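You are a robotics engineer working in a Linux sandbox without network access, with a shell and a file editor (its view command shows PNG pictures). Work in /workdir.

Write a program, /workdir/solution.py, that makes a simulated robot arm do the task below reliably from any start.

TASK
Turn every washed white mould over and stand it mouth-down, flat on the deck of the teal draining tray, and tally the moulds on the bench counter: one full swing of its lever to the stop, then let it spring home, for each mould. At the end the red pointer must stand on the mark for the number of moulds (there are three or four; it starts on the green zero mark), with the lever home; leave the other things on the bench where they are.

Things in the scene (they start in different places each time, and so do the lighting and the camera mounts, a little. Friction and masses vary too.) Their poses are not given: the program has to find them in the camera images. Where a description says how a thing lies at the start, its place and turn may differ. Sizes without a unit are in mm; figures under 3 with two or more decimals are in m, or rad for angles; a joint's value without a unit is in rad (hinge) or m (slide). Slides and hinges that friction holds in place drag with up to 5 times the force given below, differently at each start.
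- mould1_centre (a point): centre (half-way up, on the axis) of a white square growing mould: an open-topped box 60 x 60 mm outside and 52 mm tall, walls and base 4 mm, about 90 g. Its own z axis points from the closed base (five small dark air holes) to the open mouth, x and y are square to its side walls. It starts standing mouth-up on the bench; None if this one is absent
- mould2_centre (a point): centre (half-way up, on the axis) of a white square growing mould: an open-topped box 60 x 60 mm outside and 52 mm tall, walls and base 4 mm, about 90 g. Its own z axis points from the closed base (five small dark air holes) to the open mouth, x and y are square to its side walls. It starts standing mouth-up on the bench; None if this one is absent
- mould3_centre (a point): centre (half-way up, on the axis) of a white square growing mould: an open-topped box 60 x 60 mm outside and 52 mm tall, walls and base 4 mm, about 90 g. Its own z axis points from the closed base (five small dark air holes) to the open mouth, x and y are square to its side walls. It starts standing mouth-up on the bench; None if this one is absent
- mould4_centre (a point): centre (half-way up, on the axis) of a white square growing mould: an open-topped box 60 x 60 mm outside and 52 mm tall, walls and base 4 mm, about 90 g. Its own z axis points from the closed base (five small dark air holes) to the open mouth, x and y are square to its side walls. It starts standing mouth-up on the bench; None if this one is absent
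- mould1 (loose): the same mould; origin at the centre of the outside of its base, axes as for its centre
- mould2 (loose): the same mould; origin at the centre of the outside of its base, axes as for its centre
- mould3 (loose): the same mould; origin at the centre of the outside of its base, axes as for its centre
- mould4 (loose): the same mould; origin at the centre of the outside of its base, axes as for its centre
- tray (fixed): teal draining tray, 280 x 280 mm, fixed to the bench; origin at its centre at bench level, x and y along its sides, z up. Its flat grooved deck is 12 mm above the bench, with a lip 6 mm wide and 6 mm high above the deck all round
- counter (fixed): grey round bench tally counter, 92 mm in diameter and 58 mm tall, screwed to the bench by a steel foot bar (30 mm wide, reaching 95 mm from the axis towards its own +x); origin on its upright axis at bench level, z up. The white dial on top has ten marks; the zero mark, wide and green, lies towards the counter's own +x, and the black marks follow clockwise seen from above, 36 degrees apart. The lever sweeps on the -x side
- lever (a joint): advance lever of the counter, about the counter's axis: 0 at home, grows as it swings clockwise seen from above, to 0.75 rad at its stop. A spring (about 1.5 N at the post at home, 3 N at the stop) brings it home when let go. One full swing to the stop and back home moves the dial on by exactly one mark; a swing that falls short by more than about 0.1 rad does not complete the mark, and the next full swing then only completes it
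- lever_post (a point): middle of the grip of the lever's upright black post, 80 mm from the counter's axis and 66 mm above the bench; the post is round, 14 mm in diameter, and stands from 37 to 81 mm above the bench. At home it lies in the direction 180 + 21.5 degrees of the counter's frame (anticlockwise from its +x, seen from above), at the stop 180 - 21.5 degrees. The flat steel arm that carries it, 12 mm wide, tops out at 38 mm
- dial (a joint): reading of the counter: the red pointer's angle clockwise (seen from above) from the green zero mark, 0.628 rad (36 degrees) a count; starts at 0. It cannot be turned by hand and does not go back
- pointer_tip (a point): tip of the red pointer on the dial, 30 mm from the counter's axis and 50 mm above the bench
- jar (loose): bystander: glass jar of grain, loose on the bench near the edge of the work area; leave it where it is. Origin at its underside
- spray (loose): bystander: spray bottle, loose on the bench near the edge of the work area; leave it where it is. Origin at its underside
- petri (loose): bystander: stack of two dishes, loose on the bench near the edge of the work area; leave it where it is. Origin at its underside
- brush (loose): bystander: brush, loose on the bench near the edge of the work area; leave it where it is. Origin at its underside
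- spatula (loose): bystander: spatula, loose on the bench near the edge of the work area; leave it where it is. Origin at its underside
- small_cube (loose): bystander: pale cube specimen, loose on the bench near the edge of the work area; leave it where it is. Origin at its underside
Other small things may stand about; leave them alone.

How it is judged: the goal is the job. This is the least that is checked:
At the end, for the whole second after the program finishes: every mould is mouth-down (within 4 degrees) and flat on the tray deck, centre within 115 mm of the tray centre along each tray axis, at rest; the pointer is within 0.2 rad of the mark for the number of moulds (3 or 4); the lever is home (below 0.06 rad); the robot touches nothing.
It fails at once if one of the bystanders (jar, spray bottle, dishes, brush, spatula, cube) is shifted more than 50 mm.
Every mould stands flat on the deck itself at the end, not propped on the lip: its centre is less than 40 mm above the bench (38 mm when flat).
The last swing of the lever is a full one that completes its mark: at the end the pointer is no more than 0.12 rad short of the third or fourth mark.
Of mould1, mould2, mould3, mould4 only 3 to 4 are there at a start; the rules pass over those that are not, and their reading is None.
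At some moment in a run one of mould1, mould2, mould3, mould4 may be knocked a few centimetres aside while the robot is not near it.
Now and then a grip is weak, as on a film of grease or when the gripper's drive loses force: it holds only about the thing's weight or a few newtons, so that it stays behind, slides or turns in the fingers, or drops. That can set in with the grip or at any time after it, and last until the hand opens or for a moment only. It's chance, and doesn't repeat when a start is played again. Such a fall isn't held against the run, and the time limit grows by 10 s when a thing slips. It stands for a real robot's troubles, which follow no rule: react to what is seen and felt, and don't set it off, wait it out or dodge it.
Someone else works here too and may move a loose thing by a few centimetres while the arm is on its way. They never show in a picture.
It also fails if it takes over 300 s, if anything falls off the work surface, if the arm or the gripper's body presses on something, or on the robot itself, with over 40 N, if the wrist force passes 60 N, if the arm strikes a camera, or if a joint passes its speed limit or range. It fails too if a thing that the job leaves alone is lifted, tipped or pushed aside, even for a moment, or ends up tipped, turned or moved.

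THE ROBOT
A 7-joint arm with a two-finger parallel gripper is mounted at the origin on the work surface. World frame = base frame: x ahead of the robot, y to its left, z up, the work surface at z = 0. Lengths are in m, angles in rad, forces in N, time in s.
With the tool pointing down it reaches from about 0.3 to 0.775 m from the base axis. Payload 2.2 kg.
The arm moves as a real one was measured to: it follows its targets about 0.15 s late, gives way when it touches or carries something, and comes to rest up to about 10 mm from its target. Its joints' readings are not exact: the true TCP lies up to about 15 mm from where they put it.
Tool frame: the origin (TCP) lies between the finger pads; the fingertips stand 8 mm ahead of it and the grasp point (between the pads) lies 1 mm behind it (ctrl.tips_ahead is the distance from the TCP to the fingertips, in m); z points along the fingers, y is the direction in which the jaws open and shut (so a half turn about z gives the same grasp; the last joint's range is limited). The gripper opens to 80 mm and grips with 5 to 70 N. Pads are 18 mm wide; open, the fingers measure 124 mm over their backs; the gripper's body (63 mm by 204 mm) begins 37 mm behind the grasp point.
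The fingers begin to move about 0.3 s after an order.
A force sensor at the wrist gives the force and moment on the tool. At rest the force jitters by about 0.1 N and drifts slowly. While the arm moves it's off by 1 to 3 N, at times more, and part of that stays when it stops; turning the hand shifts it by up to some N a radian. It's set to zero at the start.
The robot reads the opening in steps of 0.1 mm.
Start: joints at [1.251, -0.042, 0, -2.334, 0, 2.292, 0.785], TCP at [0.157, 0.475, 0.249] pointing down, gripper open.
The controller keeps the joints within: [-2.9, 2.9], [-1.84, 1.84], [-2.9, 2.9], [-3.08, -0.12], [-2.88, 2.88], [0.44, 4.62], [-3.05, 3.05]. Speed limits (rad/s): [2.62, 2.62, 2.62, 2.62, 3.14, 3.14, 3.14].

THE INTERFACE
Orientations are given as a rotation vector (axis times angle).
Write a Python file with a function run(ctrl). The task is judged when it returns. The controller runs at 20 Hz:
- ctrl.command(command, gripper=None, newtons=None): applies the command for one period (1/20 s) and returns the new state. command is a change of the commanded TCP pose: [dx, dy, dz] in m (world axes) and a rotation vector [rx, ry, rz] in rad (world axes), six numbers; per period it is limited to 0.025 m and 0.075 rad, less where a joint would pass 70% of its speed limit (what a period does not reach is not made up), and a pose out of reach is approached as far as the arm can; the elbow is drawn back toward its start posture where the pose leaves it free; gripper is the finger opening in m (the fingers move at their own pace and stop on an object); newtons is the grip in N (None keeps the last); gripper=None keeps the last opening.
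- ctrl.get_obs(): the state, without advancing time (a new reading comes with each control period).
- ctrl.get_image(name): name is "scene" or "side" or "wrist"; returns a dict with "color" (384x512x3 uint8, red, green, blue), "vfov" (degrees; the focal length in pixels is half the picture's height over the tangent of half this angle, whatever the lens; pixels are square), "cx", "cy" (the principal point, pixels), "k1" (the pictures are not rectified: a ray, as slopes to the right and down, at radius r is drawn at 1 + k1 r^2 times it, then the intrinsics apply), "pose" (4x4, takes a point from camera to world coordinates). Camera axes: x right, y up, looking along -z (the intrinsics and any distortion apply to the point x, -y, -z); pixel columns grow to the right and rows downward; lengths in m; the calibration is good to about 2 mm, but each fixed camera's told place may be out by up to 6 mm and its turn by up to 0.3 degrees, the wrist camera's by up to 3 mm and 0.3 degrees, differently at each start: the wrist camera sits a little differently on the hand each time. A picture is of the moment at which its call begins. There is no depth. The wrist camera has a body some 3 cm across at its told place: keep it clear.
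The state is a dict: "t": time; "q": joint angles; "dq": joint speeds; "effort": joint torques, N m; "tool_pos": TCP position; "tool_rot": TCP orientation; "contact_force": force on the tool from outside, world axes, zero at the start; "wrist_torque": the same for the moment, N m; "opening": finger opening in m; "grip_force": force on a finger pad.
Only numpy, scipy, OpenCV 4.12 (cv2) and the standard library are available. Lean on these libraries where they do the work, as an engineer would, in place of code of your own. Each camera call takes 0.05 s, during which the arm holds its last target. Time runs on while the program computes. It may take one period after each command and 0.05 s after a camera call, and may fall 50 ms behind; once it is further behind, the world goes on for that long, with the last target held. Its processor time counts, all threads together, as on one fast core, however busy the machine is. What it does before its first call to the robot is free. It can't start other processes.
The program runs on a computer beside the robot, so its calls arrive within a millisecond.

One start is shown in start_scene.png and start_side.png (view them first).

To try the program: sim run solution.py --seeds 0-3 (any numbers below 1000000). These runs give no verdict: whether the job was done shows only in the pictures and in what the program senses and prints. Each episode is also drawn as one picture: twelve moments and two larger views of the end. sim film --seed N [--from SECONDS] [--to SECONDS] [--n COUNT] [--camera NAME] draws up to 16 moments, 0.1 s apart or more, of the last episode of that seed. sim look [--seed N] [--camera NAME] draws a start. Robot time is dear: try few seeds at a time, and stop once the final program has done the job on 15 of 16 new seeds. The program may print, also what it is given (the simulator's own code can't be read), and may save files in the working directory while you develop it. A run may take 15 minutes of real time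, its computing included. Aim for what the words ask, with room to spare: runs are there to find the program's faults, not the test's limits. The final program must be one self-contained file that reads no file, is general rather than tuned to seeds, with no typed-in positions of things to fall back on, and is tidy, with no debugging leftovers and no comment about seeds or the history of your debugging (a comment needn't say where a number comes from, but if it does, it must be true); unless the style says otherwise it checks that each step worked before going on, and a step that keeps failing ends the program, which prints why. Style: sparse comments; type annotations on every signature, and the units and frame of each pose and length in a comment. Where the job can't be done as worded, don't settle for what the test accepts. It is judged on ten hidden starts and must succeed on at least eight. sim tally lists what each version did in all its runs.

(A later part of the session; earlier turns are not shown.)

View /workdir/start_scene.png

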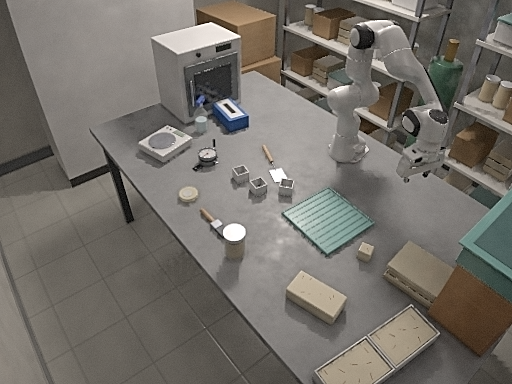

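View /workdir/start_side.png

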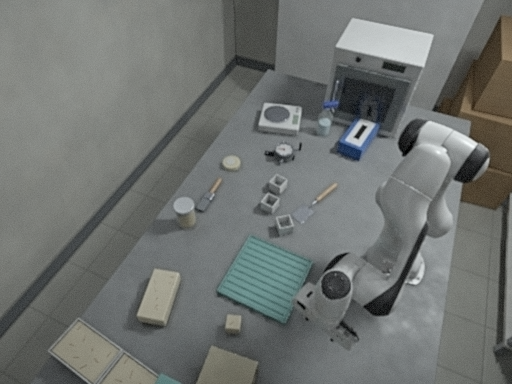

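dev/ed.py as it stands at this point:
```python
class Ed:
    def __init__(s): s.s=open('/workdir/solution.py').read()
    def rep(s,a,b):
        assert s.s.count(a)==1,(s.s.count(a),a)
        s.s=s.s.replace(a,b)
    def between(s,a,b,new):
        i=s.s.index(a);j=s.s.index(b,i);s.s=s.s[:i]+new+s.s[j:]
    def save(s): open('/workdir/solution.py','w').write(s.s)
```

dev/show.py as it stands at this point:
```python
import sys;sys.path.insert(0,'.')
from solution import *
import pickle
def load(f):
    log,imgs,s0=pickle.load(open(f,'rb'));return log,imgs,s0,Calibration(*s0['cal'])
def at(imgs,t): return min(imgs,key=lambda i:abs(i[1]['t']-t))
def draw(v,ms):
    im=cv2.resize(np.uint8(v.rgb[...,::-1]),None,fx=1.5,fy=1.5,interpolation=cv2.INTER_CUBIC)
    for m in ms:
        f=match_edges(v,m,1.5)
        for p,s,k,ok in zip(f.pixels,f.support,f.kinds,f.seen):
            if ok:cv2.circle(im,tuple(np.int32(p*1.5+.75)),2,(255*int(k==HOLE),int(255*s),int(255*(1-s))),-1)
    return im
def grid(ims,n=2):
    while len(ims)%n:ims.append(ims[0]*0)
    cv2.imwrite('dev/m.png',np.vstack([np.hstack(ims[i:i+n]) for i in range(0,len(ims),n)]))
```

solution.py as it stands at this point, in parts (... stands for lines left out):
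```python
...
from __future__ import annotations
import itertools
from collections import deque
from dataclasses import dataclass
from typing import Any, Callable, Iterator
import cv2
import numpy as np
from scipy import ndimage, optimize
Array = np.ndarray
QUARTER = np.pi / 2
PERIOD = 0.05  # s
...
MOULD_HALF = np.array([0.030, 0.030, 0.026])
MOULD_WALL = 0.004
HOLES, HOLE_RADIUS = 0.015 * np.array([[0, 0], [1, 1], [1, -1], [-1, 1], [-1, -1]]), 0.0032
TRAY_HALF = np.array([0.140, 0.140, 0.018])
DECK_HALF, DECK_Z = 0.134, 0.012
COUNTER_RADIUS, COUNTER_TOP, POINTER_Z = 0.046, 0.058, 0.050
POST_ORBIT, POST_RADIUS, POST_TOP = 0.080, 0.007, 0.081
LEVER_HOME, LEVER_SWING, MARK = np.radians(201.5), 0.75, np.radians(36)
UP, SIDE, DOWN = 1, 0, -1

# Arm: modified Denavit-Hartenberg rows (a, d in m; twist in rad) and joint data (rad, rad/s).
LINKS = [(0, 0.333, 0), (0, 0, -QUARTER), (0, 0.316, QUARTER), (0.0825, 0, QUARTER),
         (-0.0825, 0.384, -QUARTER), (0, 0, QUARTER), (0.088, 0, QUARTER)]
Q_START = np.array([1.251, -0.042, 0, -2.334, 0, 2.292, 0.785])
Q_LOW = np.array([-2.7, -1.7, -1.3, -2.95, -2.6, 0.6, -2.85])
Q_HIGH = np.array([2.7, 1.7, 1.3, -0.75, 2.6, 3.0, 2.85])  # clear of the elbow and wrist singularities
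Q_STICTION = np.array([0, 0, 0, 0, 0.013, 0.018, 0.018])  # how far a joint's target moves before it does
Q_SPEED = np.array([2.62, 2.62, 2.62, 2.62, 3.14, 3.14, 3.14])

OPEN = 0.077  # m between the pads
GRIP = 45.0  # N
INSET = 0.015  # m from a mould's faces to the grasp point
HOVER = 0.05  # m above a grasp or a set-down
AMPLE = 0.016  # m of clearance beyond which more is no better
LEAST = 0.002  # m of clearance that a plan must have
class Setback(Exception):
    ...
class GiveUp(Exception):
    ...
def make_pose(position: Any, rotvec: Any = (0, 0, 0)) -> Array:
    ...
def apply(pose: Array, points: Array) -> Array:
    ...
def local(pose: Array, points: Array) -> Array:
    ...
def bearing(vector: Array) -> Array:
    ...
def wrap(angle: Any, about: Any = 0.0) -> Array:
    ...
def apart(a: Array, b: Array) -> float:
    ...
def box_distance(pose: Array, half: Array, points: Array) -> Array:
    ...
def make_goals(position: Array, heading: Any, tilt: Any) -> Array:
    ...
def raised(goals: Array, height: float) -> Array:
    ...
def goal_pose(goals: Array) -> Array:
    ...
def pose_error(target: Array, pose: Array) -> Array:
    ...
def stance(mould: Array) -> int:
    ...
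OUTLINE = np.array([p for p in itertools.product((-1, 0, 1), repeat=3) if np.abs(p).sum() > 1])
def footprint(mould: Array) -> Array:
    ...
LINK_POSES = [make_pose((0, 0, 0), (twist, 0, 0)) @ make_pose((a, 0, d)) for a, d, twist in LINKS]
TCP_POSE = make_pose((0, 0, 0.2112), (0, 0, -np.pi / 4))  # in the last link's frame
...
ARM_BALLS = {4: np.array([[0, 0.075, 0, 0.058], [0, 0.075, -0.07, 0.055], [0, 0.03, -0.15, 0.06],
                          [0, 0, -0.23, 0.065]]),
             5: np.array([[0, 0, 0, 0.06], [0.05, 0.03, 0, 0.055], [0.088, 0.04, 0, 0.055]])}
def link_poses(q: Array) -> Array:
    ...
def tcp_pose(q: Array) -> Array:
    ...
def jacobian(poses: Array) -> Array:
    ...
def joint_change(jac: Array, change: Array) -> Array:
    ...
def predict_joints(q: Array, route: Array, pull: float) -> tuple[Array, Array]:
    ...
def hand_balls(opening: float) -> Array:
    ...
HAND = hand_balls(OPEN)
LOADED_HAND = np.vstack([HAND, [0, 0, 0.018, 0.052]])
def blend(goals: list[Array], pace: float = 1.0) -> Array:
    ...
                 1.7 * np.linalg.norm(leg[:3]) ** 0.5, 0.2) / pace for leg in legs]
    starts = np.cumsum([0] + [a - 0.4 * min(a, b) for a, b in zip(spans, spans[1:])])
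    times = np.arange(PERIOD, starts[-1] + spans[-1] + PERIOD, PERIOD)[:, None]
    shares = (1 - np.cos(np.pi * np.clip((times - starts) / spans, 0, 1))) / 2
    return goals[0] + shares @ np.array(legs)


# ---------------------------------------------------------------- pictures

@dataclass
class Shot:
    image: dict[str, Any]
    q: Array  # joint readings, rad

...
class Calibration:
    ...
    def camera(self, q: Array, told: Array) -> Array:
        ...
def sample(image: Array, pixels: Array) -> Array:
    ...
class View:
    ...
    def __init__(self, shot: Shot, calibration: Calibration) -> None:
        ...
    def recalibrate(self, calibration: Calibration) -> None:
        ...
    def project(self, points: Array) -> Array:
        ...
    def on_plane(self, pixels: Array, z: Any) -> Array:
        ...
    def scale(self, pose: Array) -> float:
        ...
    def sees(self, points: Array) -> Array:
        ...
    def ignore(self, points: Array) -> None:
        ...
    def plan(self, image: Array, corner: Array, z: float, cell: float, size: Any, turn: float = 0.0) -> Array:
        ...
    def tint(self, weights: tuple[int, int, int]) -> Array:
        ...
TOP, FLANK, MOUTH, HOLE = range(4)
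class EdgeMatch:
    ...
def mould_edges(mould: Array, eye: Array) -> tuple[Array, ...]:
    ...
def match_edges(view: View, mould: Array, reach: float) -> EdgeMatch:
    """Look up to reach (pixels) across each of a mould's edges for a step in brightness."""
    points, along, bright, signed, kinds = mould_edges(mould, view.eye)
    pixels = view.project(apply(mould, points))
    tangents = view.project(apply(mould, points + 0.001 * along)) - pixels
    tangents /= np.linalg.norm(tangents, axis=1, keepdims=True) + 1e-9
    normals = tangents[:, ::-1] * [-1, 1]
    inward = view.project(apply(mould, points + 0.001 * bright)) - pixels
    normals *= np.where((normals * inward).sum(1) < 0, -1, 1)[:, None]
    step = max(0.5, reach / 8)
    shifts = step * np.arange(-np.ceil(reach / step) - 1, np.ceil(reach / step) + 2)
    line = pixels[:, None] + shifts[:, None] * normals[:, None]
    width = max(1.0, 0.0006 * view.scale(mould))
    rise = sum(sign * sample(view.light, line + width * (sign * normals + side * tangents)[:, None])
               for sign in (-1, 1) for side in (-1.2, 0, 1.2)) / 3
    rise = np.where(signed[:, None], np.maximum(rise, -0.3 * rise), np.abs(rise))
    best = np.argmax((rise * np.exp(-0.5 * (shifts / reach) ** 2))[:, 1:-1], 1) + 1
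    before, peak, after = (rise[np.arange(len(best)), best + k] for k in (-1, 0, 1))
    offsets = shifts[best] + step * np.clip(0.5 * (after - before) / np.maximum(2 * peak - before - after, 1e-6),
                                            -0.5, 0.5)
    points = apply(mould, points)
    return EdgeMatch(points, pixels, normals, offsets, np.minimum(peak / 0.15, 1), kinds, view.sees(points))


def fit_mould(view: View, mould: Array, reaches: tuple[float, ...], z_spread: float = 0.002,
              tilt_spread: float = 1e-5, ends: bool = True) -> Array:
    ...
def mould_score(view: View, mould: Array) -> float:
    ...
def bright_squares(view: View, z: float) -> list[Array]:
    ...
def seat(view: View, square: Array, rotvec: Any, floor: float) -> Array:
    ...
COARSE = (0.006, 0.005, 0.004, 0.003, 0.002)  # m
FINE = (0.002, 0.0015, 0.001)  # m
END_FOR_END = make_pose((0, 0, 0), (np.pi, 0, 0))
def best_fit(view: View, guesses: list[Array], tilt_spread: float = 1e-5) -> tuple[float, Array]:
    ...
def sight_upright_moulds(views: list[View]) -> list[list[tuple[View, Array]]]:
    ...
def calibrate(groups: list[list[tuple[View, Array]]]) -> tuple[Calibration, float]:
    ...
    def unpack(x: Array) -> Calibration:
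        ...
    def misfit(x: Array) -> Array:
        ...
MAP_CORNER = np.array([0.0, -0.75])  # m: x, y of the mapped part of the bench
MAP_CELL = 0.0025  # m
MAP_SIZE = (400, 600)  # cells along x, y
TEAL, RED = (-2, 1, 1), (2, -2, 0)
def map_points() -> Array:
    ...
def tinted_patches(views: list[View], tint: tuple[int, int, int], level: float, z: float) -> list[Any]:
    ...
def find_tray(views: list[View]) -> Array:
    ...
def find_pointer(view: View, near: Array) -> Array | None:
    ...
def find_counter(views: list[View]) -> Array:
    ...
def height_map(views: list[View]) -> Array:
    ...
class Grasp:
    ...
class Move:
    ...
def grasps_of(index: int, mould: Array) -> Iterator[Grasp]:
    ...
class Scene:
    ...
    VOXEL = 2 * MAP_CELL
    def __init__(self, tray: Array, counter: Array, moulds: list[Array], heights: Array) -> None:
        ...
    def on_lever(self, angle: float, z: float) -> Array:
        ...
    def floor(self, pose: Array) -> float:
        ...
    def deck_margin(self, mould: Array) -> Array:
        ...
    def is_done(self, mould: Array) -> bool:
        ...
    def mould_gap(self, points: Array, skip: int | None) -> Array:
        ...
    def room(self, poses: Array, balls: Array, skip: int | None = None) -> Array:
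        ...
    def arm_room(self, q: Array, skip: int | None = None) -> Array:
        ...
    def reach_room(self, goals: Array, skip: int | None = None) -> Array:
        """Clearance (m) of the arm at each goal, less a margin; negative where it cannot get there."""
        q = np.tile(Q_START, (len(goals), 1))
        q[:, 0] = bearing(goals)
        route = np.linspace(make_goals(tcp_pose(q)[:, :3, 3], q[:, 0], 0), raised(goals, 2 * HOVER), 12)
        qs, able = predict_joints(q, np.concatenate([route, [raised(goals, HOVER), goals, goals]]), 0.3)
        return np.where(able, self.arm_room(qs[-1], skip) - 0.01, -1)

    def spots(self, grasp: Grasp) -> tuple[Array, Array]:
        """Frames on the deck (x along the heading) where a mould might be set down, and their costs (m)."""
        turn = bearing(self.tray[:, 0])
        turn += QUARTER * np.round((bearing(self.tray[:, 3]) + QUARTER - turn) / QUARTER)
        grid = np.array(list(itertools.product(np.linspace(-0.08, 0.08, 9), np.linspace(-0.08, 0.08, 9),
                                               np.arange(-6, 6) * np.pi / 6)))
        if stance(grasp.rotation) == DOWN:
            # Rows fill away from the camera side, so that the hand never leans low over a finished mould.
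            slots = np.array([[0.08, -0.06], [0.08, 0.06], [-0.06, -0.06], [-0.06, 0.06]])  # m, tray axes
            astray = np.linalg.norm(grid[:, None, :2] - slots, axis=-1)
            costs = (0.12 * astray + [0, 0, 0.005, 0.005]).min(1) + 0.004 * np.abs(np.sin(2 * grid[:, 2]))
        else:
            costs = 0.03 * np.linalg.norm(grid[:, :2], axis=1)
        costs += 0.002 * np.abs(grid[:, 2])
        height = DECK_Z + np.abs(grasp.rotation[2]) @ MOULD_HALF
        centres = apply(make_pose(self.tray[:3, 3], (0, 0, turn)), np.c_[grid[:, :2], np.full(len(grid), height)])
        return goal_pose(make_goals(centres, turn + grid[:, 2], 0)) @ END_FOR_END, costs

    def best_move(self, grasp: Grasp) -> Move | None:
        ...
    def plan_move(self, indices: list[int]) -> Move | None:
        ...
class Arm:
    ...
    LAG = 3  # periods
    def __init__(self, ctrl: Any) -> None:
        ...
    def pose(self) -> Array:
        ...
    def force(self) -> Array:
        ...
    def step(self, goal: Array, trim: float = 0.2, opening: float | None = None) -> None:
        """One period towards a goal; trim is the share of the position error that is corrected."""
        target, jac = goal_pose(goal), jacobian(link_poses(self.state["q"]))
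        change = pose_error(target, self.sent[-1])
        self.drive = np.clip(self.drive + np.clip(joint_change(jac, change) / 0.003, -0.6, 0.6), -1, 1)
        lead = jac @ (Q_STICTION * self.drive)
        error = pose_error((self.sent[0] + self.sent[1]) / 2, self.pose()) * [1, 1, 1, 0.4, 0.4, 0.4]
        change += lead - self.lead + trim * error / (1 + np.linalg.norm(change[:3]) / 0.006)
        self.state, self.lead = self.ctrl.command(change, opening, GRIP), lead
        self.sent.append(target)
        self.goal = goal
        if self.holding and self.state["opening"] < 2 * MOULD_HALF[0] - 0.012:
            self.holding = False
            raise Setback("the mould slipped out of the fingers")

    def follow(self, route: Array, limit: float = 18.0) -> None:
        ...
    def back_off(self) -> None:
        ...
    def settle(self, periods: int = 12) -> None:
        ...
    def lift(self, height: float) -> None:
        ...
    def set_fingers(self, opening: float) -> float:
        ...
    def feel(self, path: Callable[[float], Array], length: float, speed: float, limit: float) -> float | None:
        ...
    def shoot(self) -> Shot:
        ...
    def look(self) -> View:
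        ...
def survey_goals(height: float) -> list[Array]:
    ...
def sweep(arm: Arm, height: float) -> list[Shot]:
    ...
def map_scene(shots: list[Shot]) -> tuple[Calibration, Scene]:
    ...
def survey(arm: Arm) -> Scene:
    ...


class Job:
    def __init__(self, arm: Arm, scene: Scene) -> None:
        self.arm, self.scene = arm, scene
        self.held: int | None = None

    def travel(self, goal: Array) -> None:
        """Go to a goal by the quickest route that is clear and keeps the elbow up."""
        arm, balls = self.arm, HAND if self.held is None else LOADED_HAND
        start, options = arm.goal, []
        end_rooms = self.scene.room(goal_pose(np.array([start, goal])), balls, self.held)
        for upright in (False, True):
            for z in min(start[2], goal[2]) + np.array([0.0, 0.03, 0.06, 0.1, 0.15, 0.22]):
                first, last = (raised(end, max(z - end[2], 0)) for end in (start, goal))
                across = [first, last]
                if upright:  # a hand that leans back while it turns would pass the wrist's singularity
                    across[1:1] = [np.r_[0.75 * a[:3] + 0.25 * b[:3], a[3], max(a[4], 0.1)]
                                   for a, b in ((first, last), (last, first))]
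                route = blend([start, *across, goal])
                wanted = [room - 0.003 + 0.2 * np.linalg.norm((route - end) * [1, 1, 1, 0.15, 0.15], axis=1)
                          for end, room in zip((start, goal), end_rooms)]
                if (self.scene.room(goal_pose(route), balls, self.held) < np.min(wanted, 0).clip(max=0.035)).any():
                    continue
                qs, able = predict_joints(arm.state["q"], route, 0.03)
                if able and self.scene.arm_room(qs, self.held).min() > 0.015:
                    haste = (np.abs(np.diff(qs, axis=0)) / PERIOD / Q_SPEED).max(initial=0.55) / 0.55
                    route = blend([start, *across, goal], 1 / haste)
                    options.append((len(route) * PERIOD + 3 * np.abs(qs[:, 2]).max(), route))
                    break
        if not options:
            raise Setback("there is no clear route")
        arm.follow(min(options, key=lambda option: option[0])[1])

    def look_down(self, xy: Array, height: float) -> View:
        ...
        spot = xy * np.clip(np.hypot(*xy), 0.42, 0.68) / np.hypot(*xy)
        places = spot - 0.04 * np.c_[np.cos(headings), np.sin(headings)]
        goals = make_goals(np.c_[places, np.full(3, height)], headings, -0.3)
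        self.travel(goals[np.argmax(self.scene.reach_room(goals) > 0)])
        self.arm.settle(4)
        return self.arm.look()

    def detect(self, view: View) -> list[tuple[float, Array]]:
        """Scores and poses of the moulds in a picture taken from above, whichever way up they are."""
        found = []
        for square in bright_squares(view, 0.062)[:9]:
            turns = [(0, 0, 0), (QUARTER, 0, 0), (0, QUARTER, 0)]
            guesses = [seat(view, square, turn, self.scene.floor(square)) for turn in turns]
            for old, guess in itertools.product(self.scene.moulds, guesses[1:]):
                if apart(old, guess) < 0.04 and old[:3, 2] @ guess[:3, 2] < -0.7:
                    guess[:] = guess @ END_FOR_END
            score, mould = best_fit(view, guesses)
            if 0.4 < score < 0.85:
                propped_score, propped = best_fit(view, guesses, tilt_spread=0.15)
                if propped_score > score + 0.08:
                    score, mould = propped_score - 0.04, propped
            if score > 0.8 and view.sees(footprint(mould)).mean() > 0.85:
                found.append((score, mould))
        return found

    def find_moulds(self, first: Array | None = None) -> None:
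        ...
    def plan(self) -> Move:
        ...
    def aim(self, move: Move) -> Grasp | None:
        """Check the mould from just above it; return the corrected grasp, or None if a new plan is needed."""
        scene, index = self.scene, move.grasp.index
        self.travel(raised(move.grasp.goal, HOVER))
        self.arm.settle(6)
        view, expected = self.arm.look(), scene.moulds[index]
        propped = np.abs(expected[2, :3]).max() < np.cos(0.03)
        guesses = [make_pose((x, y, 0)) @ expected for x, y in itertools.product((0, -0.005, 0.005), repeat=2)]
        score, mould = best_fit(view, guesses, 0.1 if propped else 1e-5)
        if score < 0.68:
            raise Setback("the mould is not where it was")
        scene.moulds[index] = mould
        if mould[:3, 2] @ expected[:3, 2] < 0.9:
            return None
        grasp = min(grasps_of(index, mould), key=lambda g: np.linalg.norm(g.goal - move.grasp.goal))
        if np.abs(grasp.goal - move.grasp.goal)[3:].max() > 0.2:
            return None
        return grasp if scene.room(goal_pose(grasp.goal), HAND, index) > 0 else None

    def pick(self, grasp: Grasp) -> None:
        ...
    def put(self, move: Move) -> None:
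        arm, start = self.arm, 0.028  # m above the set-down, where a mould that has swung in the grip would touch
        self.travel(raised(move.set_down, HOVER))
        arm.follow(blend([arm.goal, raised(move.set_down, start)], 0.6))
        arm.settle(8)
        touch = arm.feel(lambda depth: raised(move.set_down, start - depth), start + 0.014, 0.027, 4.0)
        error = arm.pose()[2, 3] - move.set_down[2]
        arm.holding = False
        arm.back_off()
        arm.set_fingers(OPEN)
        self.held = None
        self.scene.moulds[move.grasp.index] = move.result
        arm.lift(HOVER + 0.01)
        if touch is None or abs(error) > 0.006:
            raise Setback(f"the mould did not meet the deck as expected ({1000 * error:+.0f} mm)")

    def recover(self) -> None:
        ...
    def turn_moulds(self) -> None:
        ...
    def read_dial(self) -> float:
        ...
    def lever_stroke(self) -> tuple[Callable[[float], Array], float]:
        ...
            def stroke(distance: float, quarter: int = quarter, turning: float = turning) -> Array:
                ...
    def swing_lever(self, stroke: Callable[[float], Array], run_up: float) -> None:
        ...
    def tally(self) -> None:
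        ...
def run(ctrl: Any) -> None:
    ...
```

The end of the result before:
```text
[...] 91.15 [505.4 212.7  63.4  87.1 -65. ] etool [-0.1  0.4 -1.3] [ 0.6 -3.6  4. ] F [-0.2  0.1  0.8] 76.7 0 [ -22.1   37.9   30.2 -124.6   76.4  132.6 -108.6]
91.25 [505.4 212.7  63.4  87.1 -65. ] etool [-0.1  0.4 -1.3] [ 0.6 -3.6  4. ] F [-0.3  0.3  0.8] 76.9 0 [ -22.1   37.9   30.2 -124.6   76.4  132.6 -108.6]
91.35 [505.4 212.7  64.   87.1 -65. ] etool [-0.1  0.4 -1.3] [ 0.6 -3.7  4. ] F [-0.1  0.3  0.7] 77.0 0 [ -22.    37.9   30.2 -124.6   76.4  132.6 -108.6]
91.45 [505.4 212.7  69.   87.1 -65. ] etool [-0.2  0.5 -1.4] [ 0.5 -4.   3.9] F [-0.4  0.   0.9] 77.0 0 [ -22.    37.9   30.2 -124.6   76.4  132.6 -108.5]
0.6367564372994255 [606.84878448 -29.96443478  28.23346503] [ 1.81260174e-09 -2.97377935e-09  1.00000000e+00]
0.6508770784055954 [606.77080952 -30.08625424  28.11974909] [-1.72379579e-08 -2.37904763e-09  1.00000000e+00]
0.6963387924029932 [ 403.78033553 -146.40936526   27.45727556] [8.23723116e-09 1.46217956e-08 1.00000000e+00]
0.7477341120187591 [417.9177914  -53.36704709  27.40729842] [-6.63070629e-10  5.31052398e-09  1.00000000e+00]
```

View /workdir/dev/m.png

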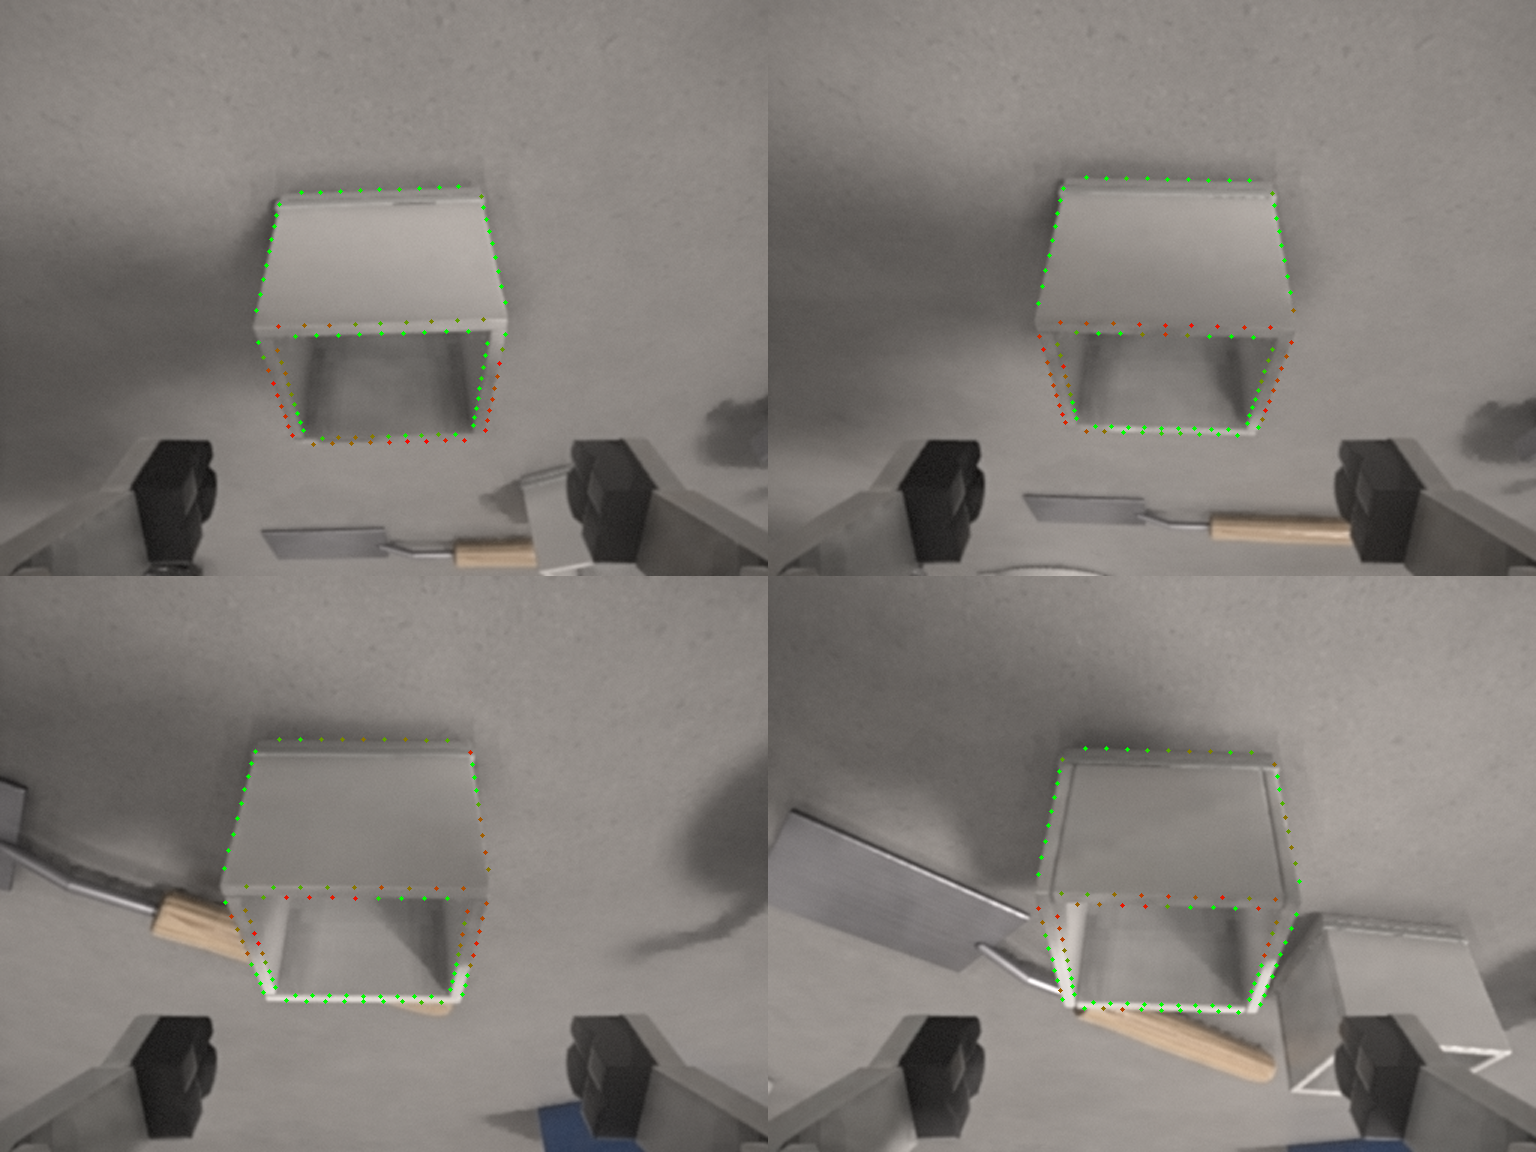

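```bash
cd /workdir; python3 - <<'E'
import sys;sys.path.insert(0,'dev')
from ed import Ed
e=Ed()
e.rep("1.3, -0.75, 2.6","1.3, -1.0, 2.6")
e.rep("Q_SPEED = np.array([2.62, 2.62, 2.62, 2.62, 3.14, 3.14, 3.14])","Q_SPEED = np.array([1.1, 0.7, 1.1, 0.8, 1.4, 1.1, 1.7])  # at which the arm still tracks well")
e.rep('''# ---------------------------------------------------------------- pictures''','''def ease(route: Array, qs: Array) -> Array:
    """The same route, slowed wherever the joint angles qs along it change too fast."""
    haste = (np.abs(np.diff(qs, axis=0, prepend=qs[:1])) / PERIOD / Q_SPEED).max(1).clip(min=1)
    steps = np.cumsum(ndimage.uniform_filter1d(ndimage.maximum_filter1d(haste, 7), 7))
    return np.array([np.interp(np.arange(1, steps[-1] + 1), steps, column) for column in route.T]).T


# ---------------------------------------------------------------- pictures''')
e.rep('''    def spots(self''','''    def route(self, q: Array, start: Array, goal: Array, held: int | None) -> Array:
        """Goals, one per period, along a quick route that is clear and keeps the elbow up."""
        balls = HAND if held is None else LOADED_HAND
        end_rooms = self.room(goal_pose(np.array([start, goal])), balls, held)
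        options = []
        for upright in (False, True):
            for z in min(start[2], goal[2]) + np.array([0.0, 0.03, 0.06, 0.1, 0.15, 0.22]):
                first, last = (raised(end, max(z - end[2], 0)) for end in (start, goal))
                across = [first, last]
                if upright:  # a hand that leans back while it turns would pass the wrist's singularity
                    across[1:1] = [np.r_[0.75 * a[:3] + 0.25 * b[:3], a[3], max(a[4], 0.1)]
                                   for a, b in ((first, last), (last, first))]
                route = blend([start, *across, goal])
                rooms = self.room(goal_pose(route), balls, held)
                if rooms.min() < min(0.015, end_rooms.min() - 0.004):
                    continue
                qs, able = predict_joints(q, route, 0.03)
                if not able or self.arm_room(qs, held).min() < 0.012:
                    continue
                wanted = [room - 0.003 + 0.2 * np.linalg.norm((route - end) * [1, 1, 1, 0.15, 0.15], axis=1)
                          for end, room in zip((start, goal), end_rooms)]
                lack = max(0, (np.min(wanted, 0).clip(max=0.035) - rooms).max())
                route = ease(route, qs)
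                options.append((len(route) * PERIOD + 3 * np.abs(qs[:, 2]).max() + 300 * lack, route))
                if lack == 0:
                    break
        if not options:
            raise Setback("there is no clear route")
        return min(options, key=lambda option: option[0])[1]

    def lookout(self, xy: Array, height: float, heading: float) -> Array:
        """A goal at height from which the camera looks down on x, y, turned little from heading."""
        headings = np.array([heading, bearing(xy) + 1.4, bearing(xy) + 0.7])
        spot = xy * np.clip(np.hypot(*xy), 0.42, 0.68) / np.hypot(*xy)
        places = spot - 0.04 * np.c_[np.cos(headings), np.sin(headings)]
        goals = make_goals(np.c_[places, np.full(3, height)], headings, -0.3)
        return next((goal for goal, room in zip(goals, self.reach_room(goals)) if room > 0), goals[-1])

    def spots(self''')
e.between("    def travel(","    def detect(",'''    def travel(self, goal: Array) -> None:
        arm = self.arm
        arm.follow(self.scene.route(arm.state["q"], arm.goal, goal, self.held))
        arm.settle(7)

    def look_down(self, xy: Array, height: float) -> View:
        self.travel(self.scene.lookout(xy, height, self.arm.goal[3]))
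        return self.arm.look()

''')
e.rep("HOVER))\n        self.arm.settle(6)\n        view","HOVER))\n        view")
e.rep('''        error = pose_error((self.sent[0] + self.sent[1]) / 2, self.pose()) * [1, 1, 1, 0.4, 0.4, 0.4]
        change += lead - self.lead + trim * error / (1 + np.linalg.norm(change[:3]) / 0.006)
''','''        error = pose_error((self.sent[0] + self.sent[1]) / 2, self.pose())
        if np.linalg.norm(error[:3]) > 0.06:
            raise GiveUp("the arm does not follow its commands")
        pace = np.linalg.norm(pose_error(target, self.sent[0]) * [1, 1, 1, 0.2, 0.2, 0.2])
        correction = np.r_[error[:3].clip(-0.012, 0.012), 0.4 * error[3:].clip(-0.04, 0.04)]
        change += lead - self.lead + trim * correction / (1 + (pace / 0.025) ** 2)
''')
e.rep("abs(error) > 0.006","abs(error) > 0.008")
e.rep("np.minimum(peak / 0.15, 1)","np.minimum(peak / full, 1)")
e.rep("    points = apply(mould, points)\n","    points = apply(mould, points)\n    full = 0.15 / width ** 1.3  # a full step; up close the hand's shadow flattens the edges\n")
e.save()
E
cat > dev/t6.py <<'E'
import sys;sys.path.insert(0,'dev')
from show import *
import glob
rng=np.random.default_rng(0)
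for f in sys.argv[1:]:
    log,imgs,s0,cal=load(f);T=np.array([l['t'] for l in log]);G=[];B=[];W=[]
    for im,o in imgs[22:]:
        g=log[min(np.searchsorted(T,o['t']),len(T)-1)]['goal']
        if g[2]>.125 or g[4]<0:continue
        side=g[2]>.098;d=np.array([np.cos(g[3]),np.sin(g[3]),0])
        m=make_pose(g[:3]-d*(.011 if side else .015)-[0,0,.05+(.015 if side else .011)],(0,0,g[3]))@make_pose((0,0,0),(0,-QUARTER*side,0))
        v=View(Shot(im,o['q']),cal);fit=lambda m:best_fit(v,[make_pose((x,y,0))@m for x in(0,.005,-.005) for y in(0,.005,-.005)])
        s,mm=fit(m);G.append(f'{s:.2f}/{mould_score(v,mm@END_FOR_END):.2f}')
        for k in range(4):
            a=rng.uniform(0,7);r=rng.uniform(.012,.035);s2,m2=fit(make_pose((r*np.cos(a),r*np.sin(a),0))@m)
            if apart(m2,mm)>.003:B.append((round(s2,2),round(apart(m2,mm)*1e3)))
    print(f,G,'\n   wrong',sorted(B)[-6:])
E
export OMP_NUM_THREADS=1; for f in 21986262 21982596 21981649 21986948; do python3 dev/t6.py dev/r_$f.pkl & done; wait;  python3 dev/t1.py dev/r_2198*.pkl | grep -v '^0\.'
```

View /workdir/dev/m.png

```text
dev/r_21982596.pkl ['0.92/0.63', '0.98/0.71', '0.92/0.59', '0.99/0.70', '0.86/0.51', '0.98/0.71'] 
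   wrong [(0.58, 4), (0.61, 5), (0.61, 9), (0.61, 12), (0.63, 5), (0.65, 5)]
dev/r_21986262.pkl ['0.91/0.64', '0.99/0.69', '0.87/0.55', '0.99/0.72', '0.98/0.67', '0.97/0.70', '0.97/0.65', '0.98/0.72'] 
   wrong [(0.55, 4), (0.55, 7), (0.56, 5), (0.57, 5), (0.57, 13), (0.57, 14)]
dev/r_21986948.pkl ['0.29/0.25', '0.98/0.64', '0.99/0.72', '0.97/0.66', '0.98/0.69', '0.97/0.69', '0.97/0.68', '0.98/0.70', '0.99/0.66', '0.98/0.70'] 
   wrong [(0.53, 8), (0.54, 8), (0.54, 41), (0.59, 6), (0.61, 4), (0.61, 4)]
dev/r_21981649.pkl ['0.82/0.55', '0.99/0.72', '0.71/0.41', '0.79/0.52', '0.99/0.71', '0.74/0.43', '0.72/0.42', '0.73/0.42', '0.72/0.42', '0.72/0.41', '0.72/0.41', '0.73/0.41', '0.72/0.41'] 
   wrong [(0.49, 7), (0.51, 15), (0.53, 41), (0.56, 4), (0.58, 14), (0.69, 6)]
sight_upright_moulds 3.17 [8, 4, 6]; calibrate 0.05 0.11799367648672643; find_tray 0.18 ; find_counter 0.20 ; height_map 4.38 ; 
 dev/r_21981649.pkl 8.917794466018677 [ 0.     8.585  4.02  -3.362 17.124 -2.905 -0.729] [-0.441  0.446  1.35 ] [0.431 0.375] [ 0.543 -0.272] 0.13488331965280626
[ 0.49  -0.334  0.066  2.231  0.   ] [ 0.462 -0.271  0.066  1.356  0.   ]
sight_upright_moulds 2.99 [10, 7, 12]; calibrate 0.06 0.1247801755659168; find_tray 0.21 ; find_counter 0.24 ; height_map 4.42 ; 
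 dev/r_21982596.pkl 8.634947299957275 [-0.     8.925  4.876 -3.475 19.322 -3.77  -2.026] [-1.27   1.08  -0.183] [0.51  0.245] [ 0.52  -0.441] -0.24471601074403074
[ 0.448 -0.479  0.066  1.851  0.   ] [ 0.445 -0.41   0.066  0.976  0.   ]
sight_upright_moulds 2.94 [5, 7, 11, 10]; calibrate 0.06 0.1210326566973805; find_tray 0.14 ; find_counter 0.29 ; height_map 4.10 ; 
 dev/r_21986262.pkl 8.23674750328064 [ 0.     9.678  3.05  -1.578 19.2   -4.442 -0.869] [-0.685 -0.207  2.519] [0.468 0.29 ] [ 0.57  -0.373] 0.1755221726289707
[ 0.519 -0.437  0.066  2.271  0.   ] [ 0.489 -0.375  0.066  1.396  0.   ]
sight_upright_moulds 3.73 [7, 7, 10]; calibrate 0.06 0.12691741613700458; find_tray 0.22 ; find_counter 0.24 ; height_map 3.73 ; 
 dev/r_21986948.pkl 8.796992540359497 [-0.    10.684  3.515 -2.831 17.612 -3.816 -1.73 ] [0.17  1.224 0.424] [0.525 0.262] [ 0.503 -0.443] -0.2558317709943369
[ 0.43  -0.479  0.066  1.84   0.   ] [ 0.428 -0.41   0.066  0.965  0.   ]
True 182 [-0.432 -1.023 -0.768 -2.814 -0.444  2.295  0.135] [ 1.251  0.124  0.22  -1.861  0.405  2.535  1.502] [0.756 2.034 0.521 1.577 0.976 0.429 0.608]
```

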